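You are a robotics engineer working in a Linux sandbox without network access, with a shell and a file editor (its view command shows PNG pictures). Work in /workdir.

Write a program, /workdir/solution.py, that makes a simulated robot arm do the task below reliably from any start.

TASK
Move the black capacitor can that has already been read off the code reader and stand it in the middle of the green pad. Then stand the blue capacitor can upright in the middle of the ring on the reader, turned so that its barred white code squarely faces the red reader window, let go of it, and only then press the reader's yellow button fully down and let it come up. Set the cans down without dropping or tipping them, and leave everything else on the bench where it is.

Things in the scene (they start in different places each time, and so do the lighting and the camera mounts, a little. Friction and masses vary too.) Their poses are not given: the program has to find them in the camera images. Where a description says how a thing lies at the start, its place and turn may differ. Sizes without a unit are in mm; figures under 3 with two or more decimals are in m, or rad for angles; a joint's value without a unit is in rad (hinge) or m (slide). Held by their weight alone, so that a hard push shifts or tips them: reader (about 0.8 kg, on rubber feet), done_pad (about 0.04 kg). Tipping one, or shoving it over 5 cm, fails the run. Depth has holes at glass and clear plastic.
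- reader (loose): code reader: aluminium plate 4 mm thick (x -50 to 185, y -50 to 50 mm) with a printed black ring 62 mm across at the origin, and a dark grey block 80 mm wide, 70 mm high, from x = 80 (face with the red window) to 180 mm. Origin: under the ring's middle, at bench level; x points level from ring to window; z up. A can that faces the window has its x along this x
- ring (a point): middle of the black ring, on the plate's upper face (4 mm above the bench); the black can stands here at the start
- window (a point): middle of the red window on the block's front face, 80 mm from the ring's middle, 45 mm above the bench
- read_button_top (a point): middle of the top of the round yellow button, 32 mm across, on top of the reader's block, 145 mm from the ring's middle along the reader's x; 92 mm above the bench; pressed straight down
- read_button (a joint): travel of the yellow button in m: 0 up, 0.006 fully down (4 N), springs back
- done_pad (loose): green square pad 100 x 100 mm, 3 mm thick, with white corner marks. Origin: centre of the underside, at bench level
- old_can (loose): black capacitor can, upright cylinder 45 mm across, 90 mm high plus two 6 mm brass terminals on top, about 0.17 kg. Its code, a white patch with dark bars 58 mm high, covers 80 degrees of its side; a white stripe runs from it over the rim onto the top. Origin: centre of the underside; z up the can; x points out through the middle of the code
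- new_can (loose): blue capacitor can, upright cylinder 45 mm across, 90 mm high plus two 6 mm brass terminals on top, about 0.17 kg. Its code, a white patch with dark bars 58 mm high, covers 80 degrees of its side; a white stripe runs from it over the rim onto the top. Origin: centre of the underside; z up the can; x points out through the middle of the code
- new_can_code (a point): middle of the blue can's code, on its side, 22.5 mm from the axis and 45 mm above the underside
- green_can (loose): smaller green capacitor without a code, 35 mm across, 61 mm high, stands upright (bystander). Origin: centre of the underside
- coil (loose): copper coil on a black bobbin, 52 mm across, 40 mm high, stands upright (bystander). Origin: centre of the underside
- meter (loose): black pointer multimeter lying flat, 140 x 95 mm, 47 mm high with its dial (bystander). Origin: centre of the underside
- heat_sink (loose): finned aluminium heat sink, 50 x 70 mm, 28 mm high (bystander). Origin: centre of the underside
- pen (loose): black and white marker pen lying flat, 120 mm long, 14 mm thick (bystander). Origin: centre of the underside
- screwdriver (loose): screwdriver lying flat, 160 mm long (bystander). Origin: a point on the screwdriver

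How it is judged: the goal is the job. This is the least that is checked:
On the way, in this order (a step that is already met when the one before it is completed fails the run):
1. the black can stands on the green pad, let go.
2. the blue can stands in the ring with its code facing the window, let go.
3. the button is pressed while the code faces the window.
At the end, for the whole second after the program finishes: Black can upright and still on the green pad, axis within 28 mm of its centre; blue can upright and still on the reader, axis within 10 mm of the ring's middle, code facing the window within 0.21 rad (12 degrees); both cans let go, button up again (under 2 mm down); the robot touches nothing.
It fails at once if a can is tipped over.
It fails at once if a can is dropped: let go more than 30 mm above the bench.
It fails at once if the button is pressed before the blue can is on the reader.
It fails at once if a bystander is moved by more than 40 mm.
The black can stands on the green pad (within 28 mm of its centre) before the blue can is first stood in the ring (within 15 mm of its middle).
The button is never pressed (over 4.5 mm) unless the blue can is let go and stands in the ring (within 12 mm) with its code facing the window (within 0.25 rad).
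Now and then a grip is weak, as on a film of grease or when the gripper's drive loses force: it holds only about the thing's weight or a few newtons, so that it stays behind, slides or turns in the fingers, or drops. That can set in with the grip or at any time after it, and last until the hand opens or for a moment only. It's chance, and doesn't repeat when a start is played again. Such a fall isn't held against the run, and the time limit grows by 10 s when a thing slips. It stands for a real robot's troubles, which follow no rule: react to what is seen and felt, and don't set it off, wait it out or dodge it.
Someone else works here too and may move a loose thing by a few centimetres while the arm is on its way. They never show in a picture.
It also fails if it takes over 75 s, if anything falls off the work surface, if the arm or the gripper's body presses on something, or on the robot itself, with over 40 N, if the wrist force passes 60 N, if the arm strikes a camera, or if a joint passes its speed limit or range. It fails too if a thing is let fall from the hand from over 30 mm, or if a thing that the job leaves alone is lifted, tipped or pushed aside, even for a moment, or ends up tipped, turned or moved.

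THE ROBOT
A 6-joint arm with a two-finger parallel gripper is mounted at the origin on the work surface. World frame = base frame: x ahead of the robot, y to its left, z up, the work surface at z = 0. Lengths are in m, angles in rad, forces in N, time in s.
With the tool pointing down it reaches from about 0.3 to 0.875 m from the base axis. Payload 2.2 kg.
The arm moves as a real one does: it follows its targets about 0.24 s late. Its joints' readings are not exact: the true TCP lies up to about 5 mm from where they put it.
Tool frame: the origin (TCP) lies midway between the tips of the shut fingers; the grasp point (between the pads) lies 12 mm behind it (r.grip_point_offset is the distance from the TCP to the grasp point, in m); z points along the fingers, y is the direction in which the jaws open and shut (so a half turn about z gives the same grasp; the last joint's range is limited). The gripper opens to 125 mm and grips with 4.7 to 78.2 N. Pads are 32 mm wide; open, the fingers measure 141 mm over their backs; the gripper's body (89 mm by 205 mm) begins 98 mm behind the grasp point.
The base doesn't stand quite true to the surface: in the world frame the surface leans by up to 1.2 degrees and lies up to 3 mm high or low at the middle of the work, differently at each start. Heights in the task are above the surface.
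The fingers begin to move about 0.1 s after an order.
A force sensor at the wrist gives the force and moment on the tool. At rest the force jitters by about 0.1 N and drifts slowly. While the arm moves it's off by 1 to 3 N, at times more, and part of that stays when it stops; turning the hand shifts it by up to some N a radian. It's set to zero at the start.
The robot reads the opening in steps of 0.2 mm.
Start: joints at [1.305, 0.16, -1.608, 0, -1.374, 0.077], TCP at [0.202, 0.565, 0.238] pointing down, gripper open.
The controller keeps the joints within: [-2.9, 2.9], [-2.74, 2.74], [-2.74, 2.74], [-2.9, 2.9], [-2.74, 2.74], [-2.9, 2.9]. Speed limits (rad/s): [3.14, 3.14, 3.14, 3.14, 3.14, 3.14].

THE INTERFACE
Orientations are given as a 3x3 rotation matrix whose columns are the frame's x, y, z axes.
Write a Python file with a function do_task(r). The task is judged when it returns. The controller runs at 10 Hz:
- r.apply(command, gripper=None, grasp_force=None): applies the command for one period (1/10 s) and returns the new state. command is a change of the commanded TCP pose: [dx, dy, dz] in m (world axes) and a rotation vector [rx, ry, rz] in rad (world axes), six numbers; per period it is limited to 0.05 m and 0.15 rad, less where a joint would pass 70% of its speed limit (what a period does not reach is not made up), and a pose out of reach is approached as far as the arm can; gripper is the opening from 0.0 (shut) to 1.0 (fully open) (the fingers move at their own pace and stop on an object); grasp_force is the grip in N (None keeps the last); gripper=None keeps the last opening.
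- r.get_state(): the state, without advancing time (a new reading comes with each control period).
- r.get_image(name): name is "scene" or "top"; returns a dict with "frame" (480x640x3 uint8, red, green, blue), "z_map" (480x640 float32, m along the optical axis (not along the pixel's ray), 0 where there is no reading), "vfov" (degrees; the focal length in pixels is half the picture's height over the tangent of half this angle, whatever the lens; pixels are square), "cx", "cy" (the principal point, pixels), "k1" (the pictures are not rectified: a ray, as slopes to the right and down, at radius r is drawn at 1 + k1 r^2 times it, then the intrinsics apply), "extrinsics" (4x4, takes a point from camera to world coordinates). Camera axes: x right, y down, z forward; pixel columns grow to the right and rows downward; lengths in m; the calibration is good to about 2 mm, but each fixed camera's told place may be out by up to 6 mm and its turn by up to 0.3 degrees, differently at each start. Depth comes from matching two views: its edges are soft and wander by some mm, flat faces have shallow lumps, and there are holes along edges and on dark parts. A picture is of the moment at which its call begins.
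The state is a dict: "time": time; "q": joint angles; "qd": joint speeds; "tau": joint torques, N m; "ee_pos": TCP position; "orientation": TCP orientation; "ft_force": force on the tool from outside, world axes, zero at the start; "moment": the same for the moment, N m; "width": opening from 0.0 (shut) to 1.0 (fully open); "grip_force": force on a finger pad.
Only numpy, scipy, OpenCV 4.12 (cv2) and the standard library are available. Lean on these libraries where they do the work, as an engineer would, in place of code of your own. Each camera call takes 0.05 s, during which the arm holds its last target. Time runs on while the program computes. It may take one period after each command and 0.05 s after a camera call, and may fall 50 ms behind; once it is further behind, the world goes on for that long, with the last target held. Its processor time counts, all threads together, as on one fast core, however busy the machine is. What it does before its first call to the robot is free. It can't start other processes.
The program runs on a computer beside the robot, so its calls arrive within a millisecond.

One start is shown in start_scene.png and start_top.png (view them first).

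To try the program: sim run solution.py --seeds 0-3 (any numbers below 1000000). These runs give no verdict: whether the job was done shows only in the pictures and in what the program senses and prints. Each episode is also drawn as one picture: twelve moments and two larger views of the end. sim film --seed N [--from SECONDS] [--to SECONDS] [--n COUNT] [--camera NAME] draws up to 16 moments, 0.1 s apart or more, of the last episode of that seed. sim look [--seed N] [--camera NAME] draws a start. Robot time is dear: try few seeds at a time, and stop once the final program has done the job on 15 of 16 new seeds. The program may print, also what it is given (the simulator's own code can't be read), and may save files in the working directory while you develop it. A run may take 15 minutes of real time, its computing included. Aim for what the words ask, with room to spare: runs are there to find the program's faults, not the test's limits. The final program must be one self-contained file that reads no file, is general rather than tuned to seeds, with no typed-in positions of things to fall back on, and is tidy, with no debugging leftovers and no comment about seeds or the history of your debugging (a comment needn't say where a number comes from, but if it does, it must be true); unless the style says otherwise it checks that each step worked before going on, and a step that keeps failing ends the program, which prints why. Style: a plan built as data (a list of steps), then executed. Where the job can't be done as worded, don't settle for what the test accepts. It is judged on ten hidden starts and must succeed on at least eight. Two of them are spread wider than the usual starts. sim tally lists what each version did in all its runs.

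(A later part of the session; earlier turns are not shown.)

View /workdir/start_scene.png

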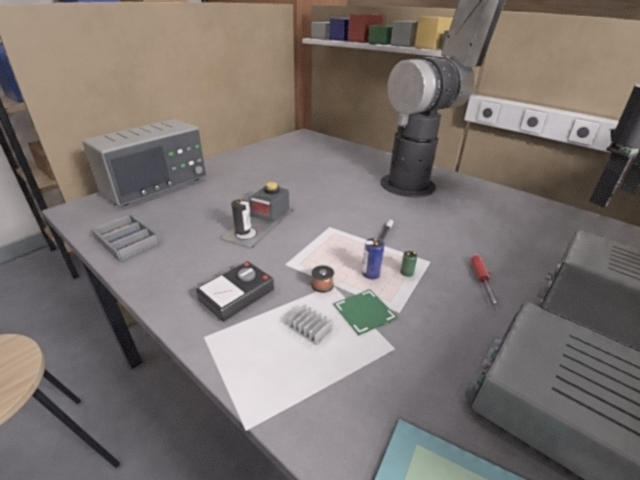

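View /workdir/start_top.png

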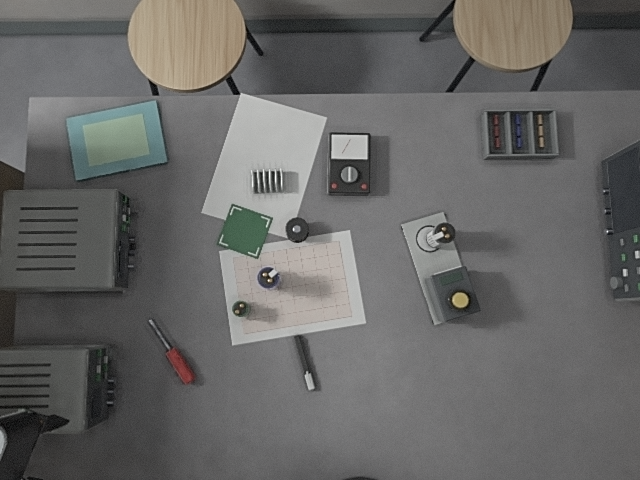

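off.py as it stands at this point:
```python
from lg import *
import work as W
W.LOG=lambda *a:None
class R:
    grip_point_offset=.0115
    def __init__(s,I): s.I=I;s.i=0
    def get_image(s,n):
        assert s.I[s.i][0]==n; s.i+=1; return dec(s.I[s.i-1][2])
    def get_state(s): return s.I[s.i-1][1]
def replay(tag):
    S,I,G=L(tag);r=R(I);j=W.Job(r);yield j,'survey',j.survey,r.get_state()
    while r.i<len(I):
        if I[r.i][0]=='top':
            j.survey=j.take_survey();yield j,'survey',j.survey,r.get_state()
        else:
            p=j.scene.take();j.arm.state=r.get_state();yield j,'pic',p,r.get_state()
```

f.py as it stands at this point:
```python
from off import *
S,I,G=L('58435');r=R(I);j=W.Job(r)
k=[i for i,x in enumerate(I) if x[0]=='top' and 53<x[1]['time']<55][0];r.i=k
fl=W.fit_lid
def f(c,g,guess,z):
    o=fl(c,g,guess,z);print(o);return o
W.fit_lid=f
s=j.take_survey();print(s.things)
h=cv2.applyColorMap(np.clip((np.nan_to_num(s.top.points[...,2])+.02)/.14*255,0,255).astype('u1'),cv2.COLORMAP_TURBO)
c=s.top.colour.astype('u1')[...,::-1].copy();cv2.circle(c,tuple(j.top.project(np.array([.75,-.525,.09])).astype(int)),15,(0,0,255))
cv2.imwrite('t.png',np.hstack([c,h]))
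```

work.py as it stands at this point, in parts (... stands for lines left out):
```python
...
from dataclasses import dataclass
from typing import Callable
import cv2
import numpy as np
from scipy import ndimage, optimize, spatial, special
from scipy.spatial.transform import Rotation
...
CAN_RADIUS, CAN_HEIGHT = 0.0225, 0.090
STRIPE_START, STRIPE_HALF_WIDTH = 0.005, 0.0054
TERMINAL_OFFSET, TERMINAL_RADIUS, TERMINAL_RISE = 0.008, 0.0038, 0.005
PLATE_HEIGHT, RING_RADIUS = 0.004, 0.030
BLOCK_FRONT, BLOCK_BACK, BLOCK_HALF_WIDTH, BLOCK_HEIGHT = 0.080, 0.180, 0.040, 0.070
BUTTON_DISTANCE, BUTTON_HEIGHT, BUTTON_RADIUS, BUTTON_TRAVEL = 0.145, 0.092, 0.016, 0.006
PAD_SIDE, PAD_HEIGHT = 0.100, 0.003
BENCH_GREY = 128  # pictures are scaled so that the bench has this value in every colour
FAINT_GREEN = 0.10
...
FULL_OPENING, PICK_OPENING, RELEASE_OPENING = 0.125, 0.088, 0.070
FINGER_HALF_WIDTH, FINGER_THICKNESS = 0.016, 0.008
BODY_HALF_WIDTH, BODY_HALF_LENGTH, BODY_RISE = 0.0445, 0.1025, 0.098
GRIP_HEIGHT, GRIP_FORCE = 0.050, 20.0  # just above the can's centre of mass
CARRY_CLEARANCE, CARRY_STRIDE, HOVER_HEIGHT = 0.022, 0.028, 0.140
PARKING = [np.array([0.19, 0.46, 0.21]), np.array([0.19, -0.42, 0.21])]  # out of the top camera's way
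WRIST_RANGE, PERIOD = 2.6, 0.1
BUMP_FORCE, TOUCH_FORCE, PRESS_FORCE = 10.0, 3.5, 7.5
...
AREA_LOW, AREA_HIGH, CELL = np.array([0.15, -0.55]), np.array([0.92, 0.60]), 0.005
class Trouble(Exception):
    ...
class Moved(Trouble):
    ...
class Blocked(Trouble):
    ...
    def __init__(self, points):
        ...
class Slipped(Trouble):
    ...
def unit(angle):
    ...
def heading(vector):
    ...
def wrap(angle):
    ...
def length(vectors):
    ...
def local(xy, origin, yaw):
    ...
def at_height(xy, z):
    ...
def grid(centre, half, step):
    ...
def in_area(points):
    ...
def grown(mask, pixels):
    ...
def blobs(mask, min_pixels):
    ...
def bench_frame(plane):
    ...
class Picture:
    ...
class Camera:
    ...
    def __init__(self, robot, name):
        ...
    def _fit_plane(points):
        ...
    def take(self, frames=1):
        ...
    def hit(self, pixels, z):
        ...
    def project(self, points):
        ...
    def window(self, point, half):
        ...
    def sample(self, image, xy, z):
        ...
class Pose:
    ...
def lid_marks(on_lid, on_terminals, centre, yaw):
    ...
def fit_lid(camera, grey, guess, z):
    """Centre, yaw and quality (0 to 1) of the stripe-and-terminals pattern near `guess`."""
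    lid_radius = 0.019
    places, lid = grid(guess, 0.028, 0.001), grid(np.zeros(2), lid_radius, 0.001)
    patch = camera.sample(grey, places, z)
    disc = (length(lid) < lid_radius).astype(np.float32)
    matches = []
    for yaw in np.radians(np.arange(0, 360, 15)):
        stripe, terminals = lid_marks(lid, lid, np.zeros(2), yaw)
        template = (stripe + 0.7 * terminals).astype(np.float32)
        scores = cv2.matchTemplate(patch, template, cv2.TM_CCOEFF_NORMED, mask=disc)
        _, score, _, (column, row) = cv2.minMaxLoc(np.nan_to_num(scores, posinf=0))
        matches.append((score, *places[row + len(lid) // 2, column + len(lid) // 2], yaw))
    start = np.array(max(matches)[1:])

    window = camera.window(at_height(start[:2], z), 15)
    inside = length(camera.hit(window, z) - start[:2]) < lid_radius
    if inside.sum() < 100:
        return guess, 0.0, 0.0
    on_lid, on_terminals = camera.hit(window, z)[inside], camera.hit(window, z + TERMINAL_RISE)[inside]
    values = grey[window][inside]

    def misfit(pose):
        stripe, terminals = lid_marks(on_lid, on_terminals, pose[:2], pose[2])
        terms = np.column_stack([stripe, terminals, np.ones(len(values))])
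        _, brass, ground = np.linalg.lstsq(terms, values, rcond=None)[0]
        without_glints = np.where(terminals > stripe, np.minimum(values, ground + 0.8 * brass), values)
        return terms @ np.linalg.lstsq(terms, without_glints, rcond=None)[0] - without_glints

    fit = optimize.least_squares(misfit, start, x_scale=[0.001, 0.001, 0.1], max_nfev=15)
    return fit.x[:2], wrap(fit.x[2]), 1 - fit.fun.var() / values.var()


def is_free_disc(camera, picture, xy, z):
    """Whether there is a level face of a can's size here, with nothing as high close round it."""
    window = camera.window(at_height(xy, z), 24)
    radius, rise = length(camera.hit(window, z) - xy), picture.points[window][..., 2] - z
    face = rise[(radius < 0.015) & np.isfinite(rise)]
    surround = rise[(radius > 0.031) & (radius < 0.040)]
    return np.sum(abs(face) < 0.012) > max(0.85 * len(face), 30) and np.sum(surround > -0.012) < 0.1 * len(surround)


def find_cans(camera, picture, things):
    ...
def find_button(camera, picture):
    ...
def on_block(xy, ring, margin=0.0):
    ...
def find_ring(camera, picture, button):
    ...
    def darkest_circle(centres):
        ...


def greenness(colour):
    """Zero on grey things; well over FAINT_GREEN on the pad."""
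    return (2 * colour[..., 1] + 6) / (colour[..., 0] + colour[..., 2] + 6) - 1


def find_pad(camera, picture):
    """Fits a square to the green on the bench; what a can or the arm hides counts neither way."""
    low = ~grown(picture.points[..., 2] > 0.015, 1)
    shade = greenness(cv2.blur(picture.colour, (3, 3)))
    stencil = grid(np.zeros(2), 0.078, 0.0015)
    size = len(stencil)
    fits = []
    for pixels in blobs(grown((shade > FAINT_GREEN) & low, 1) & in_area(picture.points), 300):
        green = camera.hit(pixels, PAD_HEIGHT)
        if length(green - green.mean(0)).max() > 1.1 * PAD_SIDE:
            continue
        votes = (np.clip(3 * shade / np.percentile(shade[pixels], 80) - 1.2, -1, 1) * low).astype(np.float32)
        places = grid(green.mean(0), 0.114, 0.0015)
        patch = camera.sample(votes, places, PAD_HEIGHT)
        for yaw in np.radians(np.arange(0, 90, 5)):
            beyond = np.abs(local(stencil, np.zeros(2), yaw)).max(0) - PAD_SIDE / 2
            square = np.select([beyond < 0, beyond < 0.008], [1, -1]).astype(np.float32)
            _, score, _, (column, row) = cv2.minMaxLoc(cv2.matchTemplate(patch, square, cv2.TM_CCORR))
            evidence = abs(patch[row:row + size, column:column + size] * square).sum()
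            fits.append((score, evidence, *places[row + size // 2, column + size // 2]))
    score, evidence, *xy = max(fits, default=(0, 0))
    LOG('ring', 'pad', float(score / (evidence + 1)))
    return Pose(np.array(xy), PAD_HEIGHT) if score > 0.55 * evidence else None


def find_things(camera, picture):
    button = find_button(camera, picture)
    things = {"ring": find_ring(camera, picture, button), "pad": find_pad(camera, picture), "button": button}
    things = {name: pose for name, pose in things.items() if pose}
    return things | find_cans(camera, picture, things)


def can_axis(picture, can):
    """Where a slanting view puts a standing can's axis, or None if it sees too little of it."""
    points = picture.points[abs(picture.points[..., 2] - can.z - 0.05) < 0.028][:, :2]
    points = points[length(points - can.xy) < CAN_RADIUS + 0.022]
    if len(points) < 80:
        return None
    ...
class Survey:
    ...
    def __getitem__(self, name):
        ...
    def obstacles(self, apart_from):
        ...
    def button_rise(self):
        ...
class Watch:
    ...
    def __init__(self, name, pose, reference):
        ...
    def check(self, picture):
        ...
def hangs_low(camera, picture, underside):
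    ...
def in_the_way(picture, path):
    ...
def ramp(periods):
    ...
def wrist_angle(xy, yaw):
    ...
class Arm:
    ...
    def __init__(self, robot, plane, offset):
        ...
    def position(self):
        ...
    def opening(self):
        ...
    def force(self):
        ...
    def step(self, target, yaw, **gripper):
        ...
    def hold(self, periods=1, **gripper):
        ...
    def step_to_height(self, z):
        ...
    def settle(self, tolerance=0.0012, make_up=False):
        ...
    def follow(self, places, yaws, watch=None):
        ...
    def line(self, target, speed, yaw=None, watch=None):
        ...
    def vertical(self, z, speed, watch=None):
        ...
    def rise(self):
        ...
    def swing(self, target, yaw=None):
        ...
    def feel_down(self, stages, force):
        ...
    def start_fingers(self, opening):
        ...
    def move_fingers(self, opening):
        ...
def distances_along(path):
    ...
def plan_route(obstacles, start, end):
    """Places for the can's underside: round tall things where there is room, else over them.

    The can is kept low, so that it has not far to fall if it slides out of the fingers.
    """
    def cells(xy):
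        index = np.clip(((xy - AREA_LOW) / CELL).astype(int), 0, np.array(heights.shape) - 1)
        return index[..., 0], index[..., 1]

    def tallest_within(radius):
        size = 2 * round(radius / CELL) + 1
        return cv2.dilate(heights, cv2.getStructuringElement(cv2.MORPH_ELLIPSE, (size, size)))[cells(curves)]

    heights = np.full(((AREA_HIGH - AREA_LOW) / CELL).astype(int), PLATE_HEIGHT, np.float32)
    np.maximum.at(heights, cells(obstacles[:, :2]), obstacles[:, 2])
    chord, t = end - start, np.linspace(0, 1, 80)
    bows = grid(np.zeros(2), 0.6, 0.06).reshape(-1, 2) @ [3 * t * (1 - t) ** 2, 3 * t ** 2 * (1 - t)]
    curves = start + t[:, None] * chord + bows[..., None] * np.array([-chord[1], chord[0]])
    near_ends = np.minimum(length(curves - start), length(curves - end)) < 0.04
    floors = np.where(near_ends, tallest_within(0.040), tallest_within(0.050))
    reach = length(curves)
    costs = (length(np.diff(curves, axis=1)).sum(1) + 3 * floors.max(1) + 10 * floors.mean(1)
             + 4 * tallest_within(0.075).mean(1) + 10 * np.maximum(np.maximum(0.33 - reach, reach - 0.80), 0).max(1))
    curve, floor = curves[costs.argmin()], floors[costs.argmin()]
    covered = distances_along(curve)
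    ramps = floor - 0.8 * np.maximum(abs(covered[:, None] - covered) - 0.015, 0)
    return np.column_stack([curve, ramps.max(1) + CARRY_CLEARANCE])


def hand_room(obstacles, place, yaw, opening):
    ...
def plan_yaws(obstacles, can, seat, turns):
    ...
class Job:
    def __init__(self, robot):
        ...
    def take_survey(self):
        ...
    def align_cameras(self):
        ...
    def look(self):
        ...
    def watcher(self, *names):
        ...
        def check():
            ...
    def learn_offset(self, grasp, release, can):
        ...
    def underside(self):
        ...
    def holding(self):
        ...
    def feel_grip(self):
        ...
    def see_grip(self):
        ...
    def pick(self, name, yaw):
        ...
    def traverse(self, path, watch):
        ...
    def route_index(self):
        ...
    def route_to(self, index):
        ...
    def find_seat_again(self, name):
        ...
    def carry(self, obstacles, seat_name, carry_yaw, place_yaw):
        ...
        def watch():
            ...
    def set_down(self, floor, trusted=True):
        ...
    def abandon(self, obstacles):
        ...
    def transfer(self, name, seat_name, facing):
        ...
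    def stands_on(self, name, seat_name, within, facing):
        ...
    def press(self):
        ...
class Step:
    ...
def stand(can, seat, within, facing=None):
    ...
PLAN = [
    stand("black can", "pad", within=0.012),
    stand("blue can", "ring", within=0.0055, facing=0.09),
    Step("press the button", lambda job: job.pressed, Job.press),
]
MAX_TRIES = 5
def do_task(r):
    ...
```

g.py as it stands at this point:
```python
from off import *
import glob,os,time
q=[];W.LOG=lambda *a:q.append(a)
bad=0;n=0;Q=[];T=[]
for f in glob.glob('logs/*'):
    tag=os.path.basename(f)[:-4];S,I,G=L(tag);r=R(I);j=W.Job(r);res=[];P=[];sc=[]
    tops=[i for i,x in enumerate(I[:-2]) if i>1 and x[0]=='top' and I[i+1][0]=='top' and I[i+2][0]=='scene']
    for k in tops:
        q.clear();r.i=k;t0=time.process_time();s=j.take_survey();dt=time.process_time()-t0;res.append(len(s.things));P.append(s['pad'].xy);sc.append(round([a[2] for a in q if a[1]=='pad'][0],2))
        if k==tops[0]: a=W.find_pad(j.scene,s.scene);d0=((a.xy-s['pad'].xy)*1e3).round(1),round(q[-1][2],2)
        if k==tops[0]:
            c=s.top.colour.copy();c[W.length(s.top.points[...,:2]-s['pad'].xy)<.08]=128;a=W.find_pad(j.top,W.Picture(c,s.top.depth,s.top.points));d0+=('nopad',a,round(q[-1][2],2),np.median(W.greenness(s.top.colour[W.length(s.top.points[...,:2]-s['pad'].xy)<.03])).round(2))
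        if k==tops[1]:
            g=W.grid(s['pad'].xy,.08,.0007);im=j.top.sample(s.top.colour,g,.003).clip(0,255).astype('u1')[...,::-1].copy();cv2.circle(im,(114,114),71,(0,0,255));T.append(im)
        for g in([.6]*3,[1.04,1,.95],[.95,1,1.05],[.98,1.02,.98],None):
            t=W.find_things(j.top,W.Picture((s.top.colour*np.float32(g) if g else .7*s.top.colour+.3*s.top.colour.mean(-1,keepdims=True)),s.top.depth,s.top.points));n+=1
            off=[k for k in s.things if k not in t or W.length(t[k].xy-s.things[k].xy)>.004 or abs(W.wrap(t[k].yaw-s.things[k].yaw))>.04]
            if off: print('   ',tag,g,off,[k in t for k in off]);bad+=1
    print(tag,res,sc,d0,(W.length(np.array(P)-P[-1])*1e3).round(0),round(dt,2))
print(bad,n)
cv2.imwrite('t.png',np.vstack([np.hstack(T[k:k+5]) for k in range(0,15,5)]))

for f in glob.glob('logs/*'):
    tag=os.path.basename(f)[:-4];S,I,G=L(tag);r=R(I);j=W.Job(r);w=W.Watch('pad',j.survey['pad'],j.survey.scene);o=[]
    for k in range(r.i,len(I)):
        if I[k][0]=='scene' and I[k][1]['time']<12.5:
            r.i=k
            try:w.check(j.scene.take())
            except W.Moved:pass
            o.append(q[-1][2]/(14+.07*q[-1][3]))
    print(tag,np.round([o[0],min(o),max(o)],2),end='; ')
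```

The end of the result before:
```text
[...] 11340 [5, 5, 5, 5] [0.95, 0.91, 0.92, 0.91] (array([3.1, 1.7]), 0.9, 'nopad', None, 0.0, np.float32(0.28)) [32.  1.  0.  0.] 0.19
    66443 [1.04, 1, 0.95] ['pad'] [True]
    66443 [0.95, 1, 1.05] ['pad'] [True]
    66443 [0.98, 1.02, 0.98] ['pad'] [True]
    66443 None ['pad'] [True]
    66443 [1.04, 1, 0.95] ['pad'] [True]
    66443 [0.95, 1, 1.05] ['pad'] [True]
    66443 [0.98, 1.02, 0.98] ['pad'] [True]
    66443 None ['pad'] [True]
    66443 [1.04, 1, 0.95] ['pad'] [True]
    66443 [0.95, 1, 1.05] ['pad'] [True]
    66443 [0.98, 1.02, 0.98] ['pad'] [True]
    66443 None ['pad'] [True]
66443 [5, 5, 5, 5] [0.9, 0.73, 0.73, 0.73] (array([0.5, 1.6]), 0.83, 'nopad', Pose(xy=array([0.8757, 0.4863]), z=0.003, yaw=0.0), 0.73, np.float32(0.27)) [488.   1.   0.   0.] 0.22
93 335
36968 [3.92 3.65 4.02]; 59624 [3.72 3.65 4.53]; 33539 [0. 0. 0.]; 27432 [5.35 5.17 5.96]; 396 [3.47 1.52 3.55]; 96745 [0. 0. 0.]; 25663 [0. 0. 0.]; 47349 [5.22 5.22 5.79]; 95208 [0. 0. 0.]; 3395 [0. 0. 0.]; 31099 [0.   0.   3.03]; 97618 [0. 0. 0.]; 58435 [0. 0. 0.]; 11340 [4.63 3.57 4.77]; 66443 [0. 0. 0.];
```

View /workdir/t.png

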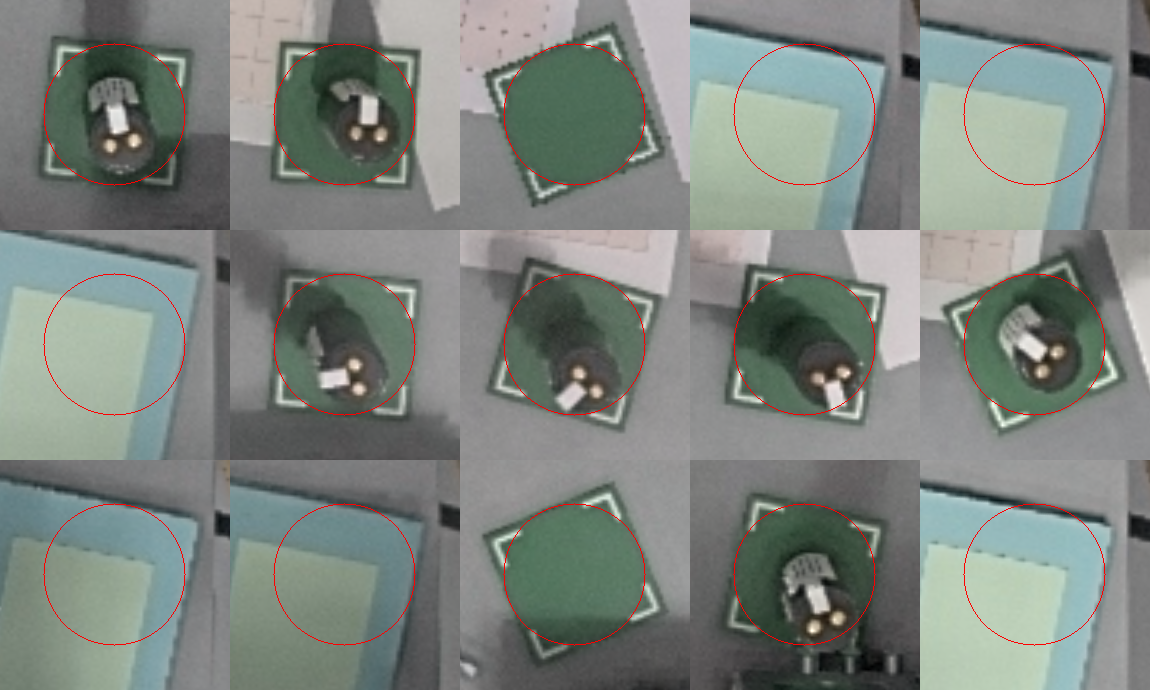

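```bash
cd /workdir; python3 - <<'E'
s=open('work.py').read()
a=s.index("def find_pad");b=s.index("def find_things")
s=s[:a]+'''def find_pad(camera, picture):
    """Fits a square to the dark green on the bench; what a can or the arm hides counts neither way."""
    low = ~grown(picture.points[..., 2] > 0.015, 1)
    shade = greenness(cv2.blur(picture.colour, (3, 3)))
    stencil = grid(np.zeros(2), 0.078, 0.0015)
    size = len(stencil)
    pads = []
    for pixels in blobs(grown((shade > FAINT_GREEN) & low, 1), 300):
        green = camera.hit(pixels, PAD_HEIGHT)
        middle = green.mean(0)
        if not in_area(middle) or length(green - middle).max() > PAD_SIDE:
            continue
        if np.median(picture.colour[pixels][:, 0]) > BENCH_GREY:
            continue
        votes = (np.clip(3 * shade / np.percentile(shade[pixels], 80) - 1.2, -1, 1) * low).astype(np.float32)
        places = grid(middle, 0.114, 0.0015)
        patch = camera.sample(votes, places, PAD_HEIGHT)
        fits = []
        for yaw in np.radians(np.arange(0, 90, 5)):
            beyond = np.abs(local(stencil, np.zeros(2), yaw)).max(0) - PAD_SIDE / 2
            square = np.select([beyond < 0, beyond < 0.008], [1, -1]).astype(np.float32)
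            _, score, _, (column, row) = cv2.minMaxLoc(cv2.matchTemplate(patch, square, cv2.TM_CCORR))
            fits.append((score, row, column, square))
        _, row, column, square = max(fits, key=lambda fit: fit[0])
        agreement = patch[row:row + size, column:column + size] * square
        inside, border = (agreement[part].sum() / (abs(agreement[part]).sum() + 1) for part in (square > 0, square < 0))
        pads.append((min(inside, border), *places[row + size // 2, column + size // 2]))
    quality, *xy = max(pads, default=[0])
    LOG('ring', 'pad', float(quality))
    return Pose(np.array(xy), PAD_HEIGHT) if quality > 0.6 else None


'''+s[b:]
open('work.py','w').write(s)
s=open('g.py').read()
open('g.py','w').write(s[:s.rindex("for f in glob")])
E
OMP_NUM_THREADS=1 python3 g.py
```

```text
36968 [5, 5, 5, 5] [0.93, 0.87, 0.88, 0.88] (array([3.6, 3.1]), 0.86, 'nopad', None, 0.0, np.float32(0.25)) [26.  1.  1.  0.] 0.23
59624 [5, 5, 5, 5] [0.85, 0.75, 0.75, 0.77] (array([0.9, 5.1]), 0.77, 'nopad', None, 0.0, np.float32(0.3)) [25.  1.  1.  0.] 0.2
33539 [5, 5, 5, 5, 5, 5, 5] [0.81, 0.83, 0.69, 0.7, 0.69, 0.69, 0.7] (array([2.4, 3. ]), 0.75, 'nopad', None, 0.0, np.float32(0.3)) [1. 0. 1. 0. 1. 1. 0.] 0.22
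27432 [5, 5, 5, 5] [0.86, 0.74, 0.75, 0.74] (array([3.2, 0.2]), 0.8, 'nopad', None, 0.0, np.float32(0.25)) [35.  1.  0.  0.] 0.28
396 [5, 5, 5, 5] [0.84, 0.75, 0.76, 0.74] (array([3.2, 2.2]), 0.76, 'nopad', None, 0.0, np.float32(0.28)) [26.  1.  1.  0.] 0.22
96745 [5, 5, 5, 5] [0.86, 0.75, 0.77, 0.77] (array([ 3.5, -0.1]), 0.61, 'nopad', None, 0.0, np.float32(0.19)) [0. 1. 1. 0.] 0.37
25663 [5, 5, 5, 5] [0.9, 0.84, 0.86, 0.84] (array([7.2, 4.1]), 0.83, 'nopad', None, 0.0, np.float32(0.21)) [0. 1. 1. 0.] 0.2
47349 [5, 5, 5, 5] [0.88, 0.77, 0.76, 0.78] (array([4. , 0.6]), 0.76, 'nopad', None, 0.0, np.float32(0.19)) [31.  0.  0.  0.] 0.2
95208 [5, 5, 5, 5] [0.85, 0.73, 0.75, 0.74] (array([3.4, 3.4]), 0.78, 'nopad', None, 0.0, np.float32(0.26)) [0. 1. 1. 0.] 0.22
3395 [5, 5, 5, 5] [0.89, 0.84, 0.83, 0.83] (array([0.8, 3.9]), 0.89, 'nopad', None, 0.0, np.float32(0.32)) [1. 1. 1. 0.] 0.2
31099 [5, 5, 5, 5] [0.9, 0.88, 0.89, 0.88] (array([4.4, 3.3]), 0.85, 'nopad', None, 0.0, np.float32(0.26)) [19.  1.  1.  0.] 0.25
97618 [5, 5, 5, 5] [0.93, 0.86, 0.86, 0.86] (array([1.8, 4. ]), 0.84, 'nopad', None, 0.0, np.float32(0.22)) [0. 0. 1. 0.] 0.23
58435 [5, 5, 5, 5, 5, 5, 5, 5] [0.92, 0.91, 0.86, 0.87, 0.87, 0.87, 0.85, 0.85] (array([3.7, 1.7]), 0.87, 'nopad', None, 0.0, np.float32(0.27)) [1. 1. 1. 1. 1. 1. 1. 0.] 0.31
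11340 [5, 5, 5, 5] [0.94, 0.86, 0.88, 0.87] (array([3.1, 1.7]), 0.87, 'nopad', None, 0.0, np.float32(0.28)) [33.  1.  0.  0.] 0.24
66443 [5, 5, 5, 5] [0.86, 0.83, 0.82, 0.81] (array([0.5, 1.6]), 0.77, 'nopad', None, 0.0, np.float32(0.27)) [1. 1. 1. 0.] 0.29
0 335
```

```bash
cd /workdir; sed -i 's/if quality > 0.6 else None/if quality > 0.45 else None/' work.py; cat > inj.txt <<'E'

_ap=_W.apply;_k={'n':0,'on':False,'done':False}
def _apply(s,c,**k):
    if 'gripper' in k: _k['on']=False
    elif not _k['done'] and s.S and s.S[-1][0]['grip_force']>19 and np.hypot(c[0],c[1])>.02:
        _k['n']+=1
        if _k['n']==6: _k['on']=_k['done']=True;k={'gripper':.0455/.125};print('LOOSEN',s.S[-1][0]['time'],s.S[-1][0]['ee_pos'])
    st=_ap(s,c,**k)
    return {**st,'grip_force':20.} if _k['on'] else st
_W.apply=_apply
E
cat work.py harness.txt inj.txt > dev2.py; rm logs/*; sim run dev2.py --seeds 25,26,30 | grep -v 'rise\|surprise'
```

```text
seed 25: ran (61.74 s, 1.49 s of it while the program computed)
  peaks (forces smoothed over 0.04 s; joint_speed as a share of its limit): {'wrist_N': 17.0, 'joint_speed': 0.45}
  printed:
        [0.4] stands black can [-0.0728 -0.5291] -99.7
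    0.4 s: stand the black can in the middle of the pad
        [0.4] plan black can [ 0.494 -0.133] [0.566 0.396] [-0.13 -0.13 -1.7 ] [33 49 26 41 40 37 26 26 26]
    LOOSEN 7.8917 [ 0.47182225 -0.03639826  0.0637866 ]
        [8.4] abandon the can has slid down in the fingers [0.45  0.035 0.045]
        [13.5] touch False -7.7 0.8
      the can has slid down in the fingers
        [16.5] stands black can [-0.1268 -0.3343] -131.1
    16.5 s: stand the black can in the middle of the pad
        [16.5] plan black can [0.44  0.062] [0.566 0.396] [-0.12 -0.12 -1.69] [38 38 38 26 26 26 26 26 26]
        [28.2] touch True 1.8 8.8
        [31.1] stands black can [-0.0027 -0.0046] 139.1
        [31.1] stands blue can [0.0197 0.3754] -151.8
    31.1 s: stand the blue can in the middle of the ring
        [31.2] plan blue can [0.531 0.23 ] [ 0.512 -0.146] [-0.25 -0.25  2.4 ] [26 26 38 38 38 26 26 26 26]
        [43.3] touch True 0.2 7.7
        [46.6] stands black can [-0.0031 -0.0054] 139.1
        [46.6] stands blue can [ 0.0026 -0.0024] 1.0
    46.6 s: press the button
        [51.2] press True [0.0949 8.0931] [2.5 2.3 3. ]
    53.3 s: stand the black can in the middle of the pad
      the black can is not to be seen standing upright
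    56.5 s: stand the black can in the middle of the pad
      the black can is not to be seen standing upright
        [59.6] stands black can [-0.0032 -0.0058] 139.1
        [59.6] stands blue can [ 0.0025 -0.0022] 1.0
    59.6 s: done
    log 25663
seed 26: ran (48.92 s, 1.22 s of it while the program computed)
  peaks (forces smoothed over 0.04 s; joint_speed as a share of its limit): {'wrist_N': 19.17, 'joint_speed': 0.45}
  printed:
        [0.4] stands black can [ 0.1156 -0.3379] 12.2
    0.4 s: stand the black can in the middle of the pad
        [0.5] plan black can [ 0.584 -0.119] [0.468 0.219] [ 0.19  0.19 -1.38] [26 26 26 26 26 26 26 26 26]
    LOOSEN 7.3167 [ 0.56928075 -0.02938929  0.06005306]
        [7.7] abandon the can has slid down in the fingers [0.564 0.023 0.026]
        [10.3] touch False -7.9 0.9
      the can has slid down in the fingers
        [13.4] stands black can [ 0.0934 -0.149 ] 24.0
    13.4 s: stand the black can in the middle of the pad
        [13.5] plan black can [0.562 0.069] [0.468 0.218] [ 0.38  0.38 -1.19] [38 37 26 26 26 26 26 26 26]
        [23.6] touch True -0.7 6.1
        [26.4] stands black can [0.0002 0.0014] -66.6
        [26.4] stands blue can [0.0505 0.351 ] -109.6
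    26.4 s: stand the blue can in the middle of the ring
        [26.5] plan blue can [0.62  0.245] [ 0.569 -0.106] [-0.02 -0.02  1.9 ] [26 26 26 26 26 26 26 26 26]
        [37.0] touch True 0.6 3.7
        [40.1] stands black can [0.0002 0.0017] -66.6
        [40.1] stands blue can [-0.0034  0.0022] 1.0
    40.1 s: press the button
        [45.0] press True [0.0926 8.7723] [2.1 2.8]
        [47.1] stands black can [0.0005 0.0012] -66.6
        [47.1] stands blue can [-0.0035  0.0025] 0.9
    47.1 s: done
    log 66443
seed 30: ran (48.11 s, 1.26 s of it while the program computed)
  peaks (forces smoothed over 0.04 s; joint_speed as a share of its limit): {'wrist_N': 20.57, 'joint_speed': 0.45}
  printed:
        [0.4] stands black can [ 1.00e-04 -4.48e-01] 99.5
    0.4 s: stand the black can in the middle of the pad
        [0.4] plan black can [ 0.484 -0.231] [0.484 0.217] [-0.18 -0.18 -1.75] [34 34 26 26 26 28 39 39 26]
    LOOSEN 8.1667 [ 0.46214931 -0.14115005  0.06849615]
        [8.5] abandon the can has slid down in the fingers [ 0.439 -0.095  0.027]
        [11.1] touch False -7.8 -0.3
      the can has slid down in the fingers
        [14.0] stands black can [-0.0511 -0.2781] 61.7
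    14.0 s: stand the black can in the middle of the pad
        [14.0] plan black can [ 0.433 -0.061] [0.484 0.217] [-0.01 -0.01 -1.58] [26 26 26 36 38 38 38 26 26]
        [24.2] touch True 0.9 9.0
        [27.0] stands black can [-0.0023 -0.0039] -29.4
        [27.0] stands blue can [0.1187 0.256 ] -37.1
    27.0 s: stand the blue can in the middle of the ring
        [27.1] plan blue can [0.588 0.016] [ 0.469 -0.24 ] [-0.23 -0.23  0.41] [26 26 26 26 26 26 26 26 26]
        [36.9] touch True -0.3 6.9
        [39.5] stands black can [-0.0025 -0.005 ] -29.5
        [39.5] stands blue can [0.0007 0.0018] 2.3
    39.5 s: press the button
        [44.4] press True [0.0891 9.8205] [2.7 2.7]
        [46.2] stands black can [-0.0025 -0.0043] -29.5
        [46.2] stands blue can [0.0006 0.0017] 2.3
    46.2 s: done
    log 21239
seed 25 drawn, picture: /workdir/pics/film_38_25.png
seed 26 drawn, picture: /workdir/pics/film_38_26.png
seed 30 drawn, picture: /workdir/pics/film_38_30.png
3 run
```

```bash
cd /workdir; cat > f.py <<'E'
from off import *
import glob,os
ofd=W.is_free_disc;fl=W.fit_lid;T=[]
def fd(camera,picture,xy,z):
    window = camera.window(W.at_height(xy, z), 24)
    radius, rise = W.length(camera.hit(window, z) - xy), picture.points[window][..., 2] - z
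    face = rise[(radius < 0.015) & np.isfinite(rise)]
    surround = rise[(radius > 0.031) & (radius < 0.040)]
    print('   disc',xy,len(face),np.mean(abs(face)<.012).round(2),np.median(face).round(4),np.mean(surround>-.012).round(2));return ofd(camera,picture,xy,z)
def f(c,g,guess,z):
    o=fl(c,g,guess,z);print('   lid',o[0],round(o[2],2));return o
S,I,G=L('25663');r=R(I);j=W.Job(r)
W.is_free_disc=fd;W.fit_lid=f
for k in [i for i,x in enumerate(I[:-2]) if i>1 and x[0]=='top' and I[i+1][0]=='top' and I[i+2][0]=='scene'][-4:]:
    r.i=k;print(I[k][1]['time']);s=j.take_survey();print(list(s.things))
    h=cv2.applyColorMap(np.clip((np.nan_to_num(s.top.points[...,2])+.02)/.14*255,0,255).astype('u1'),cv2.COLORMAP_TURBO);h[np.isnan(s.top.depth)]=0
    w=j.top.window(np.array([.563,.39,.09]),35)
    T.append(cv2.resize(np.vstack([s.top.colour.clip(0,255).astype('u1')[...,::-1][w],h[w]]),None,fx=5,fy=5,interpolation=0))
cv2.imwrite('t.png',np.hstack(T))
print([g for g in G if g[1]=='ring' and g[2]=='q' and g[0]>50])
E
python3 f.py; sim film --seed 25 --from 7.6 --to 13.6 --n 12 --camera scene
```

View /workdir/t.png

```text
46.3333
   lid [0.5626 0.3901] 0.92
   disc [0.5626 0.3901] 161 0.99 -0.0012 0.0
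   lid [ 0.5144 -0.1482] 0.94
   disc [ 0.5144 -0.1482] 168 1.0 0.0038 0.0
['ring', 'pad', 'button', 'black can', 'blue can']
53.0417
   lid [0.5645 0.395 ] 0.88
   disc [0.5645 0.395 ] 158 0.85 -0.0013 0.01
   lid [ 0.5144 -0.1482] 0.94
   disc [ 0.5144 -0.1482] 169 1.0 0.0021 0.0
['ring', 'pad', 'button', 'blue can']
56.2083
   lid [0.5645 0.3951] 0.88
   disc [0.5645 0.3951] 160 0.84 -0.0011 0.0
   lid [ 0.5144 -0.1483] 0.94
   disc [ 0.5144 -0.1483] 170 1.0 0.0031 0.0
['ring', 'pad', 'button', 'blue can']
59.3667
   lid [0.5626 0.3901] 0.92
   disc [0.5626 0.3901] 161 1.0 0.0 0.0
   lid [ 0.5144 -0.1482] 0.94
   disc [ 0.5144 -0.1482] 168 1.0 0.0029 0.0
['ring', 'pad', 'button', 'black can', 'blue can']
[(53.2417, 'ring', 'q', np.float64(0.8800457346983306)), (53.3083, 'ring', 'q', np.float64(0.9386574019833152)), (56.4667, 'ring', 'q', np.float64(0.8795590940642372)), (56.4667, 'ring', 'q', np.float64(0.939245372236377)), (59.6167, 'ring', 'q', np.float64(0.9222064800636125)), (59.6167, 'ring', 'q', np.float64(0.9382795736125678))]
picture: /workdir/pics/part_1_25.png
```

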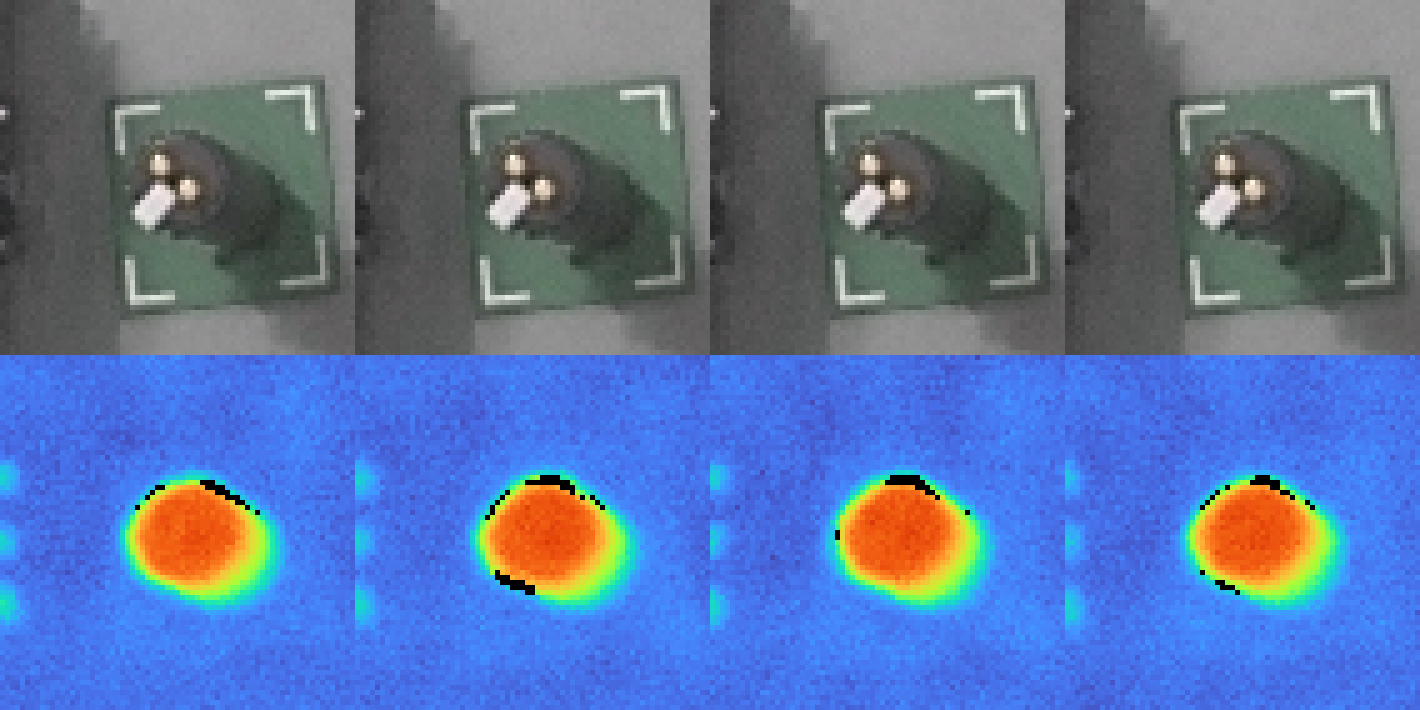

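```bash
cd /workdir; cat > f.py <<'E'
from off import *
ls=W.optimize.least_squares
def f(fun,x0,**k):
    o=ls(fun,x0,**k);print('   ',x0,'->',o.x,o.nfev,o.status,round(o.cost));return o
S,I,G=L('25663');r=R(I);j=W.Job(r)
W.optimize.least_squares=f
for k in [i for i,x in enumerate(I[:-2]) if i>1 and x[0]=='top' and I[i+1][0]=='top' and I[i+2][0]=='scene'][-4:]:
    r.i=k;print(I[k][1]['time']);s=j.take_survey()
E
python3 f.py
```

View /workdir/pics/part_1_25.png

```text
46.3333
    [0.5635 0.3919 2.618 ] -> [0.5626 0.3901 2.4275] 11 2 29077
    [ 0.5149 -0.1481  3.1416] -> [ 0.5144 -0.1482  3.0483] 6 2 18056
53.0417
    [0.5634 0.3923 2.618 ] -> [0.5645 0.395  2.8298] 15 0 46138
    [ 0.5151 -0.1478  3.1416] -> [ 0.5144 -0.1482  3.0491] 6 2 17458
56.2083
    [0.5635 0.3922 2.618 ] -> [0.5645 0.3951 2.8404] 15 2 44741
    [ 0.5149 -0.1475  3.1416] -> [ 0.5144 -0.1483  3.0477] 6 2 17224
59.3667
    [0.5638 0.3917 2.618 ] -> [0.5626 0.3901 2.4278] 11 2 28668
    [ 0.5144 -0.1477  3.1416] -> [ 0.5144 -0.1482  3.0493] 6 2 17542
```

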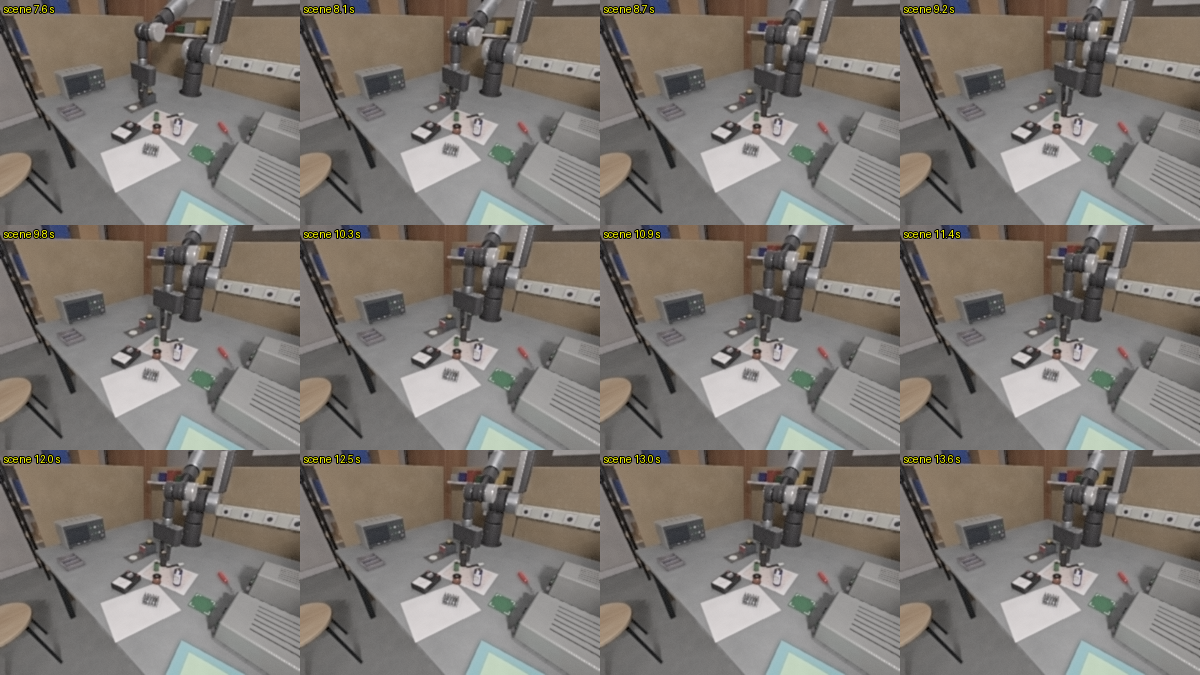

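```bash
cd /workdir; python3 - <<'E'
s=open('work.py').read()
def rep(a,b):
    global s
    assert s.count(a)==1,a
    s=s.replace(a,b)
rep('''    matches = []
''','''    parallax = (camera.position[:2] - guess) * TERMINAL_RISE / (camera.position[2] - z)
    matches = []
''')
rep("np.arange(0, 360, 15)):\n        stripe, terminals = lid_marks(lid, lid,","np.arange(0, 360, 10)):\n        stripe, terminals = lid_marks(lid, lid + parallax,")
a=s.index("    def misfit(pose):");b=s.index("def is_free_disc")
s=s[:a]+'''    def terms(pose):
        return np.column_stack([*lid_marks(on_lid, on_terminals, pose[:2], pose[2]), np.ones(len(values))])

    def fit(pose, shades):
        def misfit(pose):
            model = terms(pose)
            return model @ np.linalg.lstsq(model, shades, rcond=None)[0] - shades
        return optimize.least_squares(misfit, pose, x_scale=[0.001, 0.001, 0.1], max_nfev=20)

    # Glints on the terminals pull the fit aside, so it is repeated with them cut off.
    first = fit(start, values)
    model = terms(first.x)
    _, brass, ground = np.linalg.lstsq(model, values, rcond=None)[0]
    pose = fit(first.x, np.where(model[:, 1] > model[:, 0], np.minimum(values, ground + 0.8 * brass), values)).x
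    return pose[:2], wrap(pose[2]), 1 - first.fun.var() / values.var()


'''+s[b:]
rep("max(0.85 * len(face), 30)","max(0.75 * len(face), 30)")
rep("""             + 4 * tallest_within(0.075).mean(1) + 10""","""             + 0.3 * (floors > 2 * PLATE_HEIGHT).mean(1) + 4 * tallest_within(0.075).mean(1)
             + 10""")
open('work.py','w').write(s)
E
cat > g.py <<'E'
from off import *
import glob,os,time
q=[];W.LOG=lambda *a:q.append(a)
rng=np.random.default_rng(0);Q=[];E=[];worst=[0,0];miss=0
for f in glob.glob('logs/*')+glob.glob('old/*'):
    S,I,G=pickle.load(open(f,'rb'));r=R(I);j=W.Job(r);prev=None
    for k in [i for i,x in enumerate(I[:-2]) if i>1 and x[0]=='top' and I[i+1][0]=='top' and I[i+2][0]=='scene']:
        r.i=k;q.clear();s=j.take_survey();Q+=[a[2] for a in q if a[1]=='q'];t=I[k][1]['time']
        if len(s.things)<5: print(f,t,list(s.things));continue
        for n in('black can','blue can'):
            c=s[n]
            for _ in range(4):
                xy,yaw,_=W.fit_lid(j.top,s.top.colour.mean(-1),c.xy+rng.uniform(-.005,.005,2),c.z+.09)
                worst=np.maximum(worst,[W.length(xy-c.xy)*1e3,np.degrees(abs(W.wrap(yaw-c.yaw)))])
        if prev:
            held=[x for x,_,_ in S if prev[1]<x['time']<t and x['grip_force']>19]
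            if len(held)>25 and not any(g[1]=='abandon' and prev[1]<g[0]<t for g in G):
                y=lambda s:W.heading(s['orientation'][:2,0]);n='black can' if W.length(s['black can'].xy-prev[0]['black can'].xy)>.05 else 'blue can'
                E.append(np.degrees(W.wrap(s[n].yaw-prev[0][n].yaw-y(held[-1])+y(held[0]))))
        prev=s,t
print(worst,np.round(E,1),np.sort(Q).round(2))
E
OMP_NUM_THREADS=1 python3 g.py
```

```text
old/59624.pkl 9.05 ['ring', 'pad', 'button', 'blue can']
old/31099.pkl 11.7833 ['ring', 'pad', 'button', 'black can']
old/6585.pkl 13.3917 ['ring', 'pad', 'button', 'blue can']
[0.0453 0.484 ] [-1.3  1.7  0.2  0.9 -0.1  0.7 -1.2  2.1 -1.9  1.2  0.4 -5.  -3.1] [0.85 0.86 0.88 0.88 0.88 0.88 0.89 0.89 0.89 0.89 0.89 0.89 0.89 0.89 0.89 0.89 0.9  0.9  0.9  0.9  0.9  0.9  0.9  0.9  0.9  0.9  0.91 0.91 0.91 0.91 0.91 0.91 0.91 0.91 0.91 0.91 0.91 0.91 0.91
 0.91 0.91 0.91 0.92 0.92 0.92 0.92 0.92 0.92 0.92 0.92 0.92 0.93 0.93 0.93 0.93 0.93 0.93 0.93 0.93 0.93 0.93 0.93 0.94 0.94 0.94 0.94 0.96 0.96 0.96 0.96 0.96]
```

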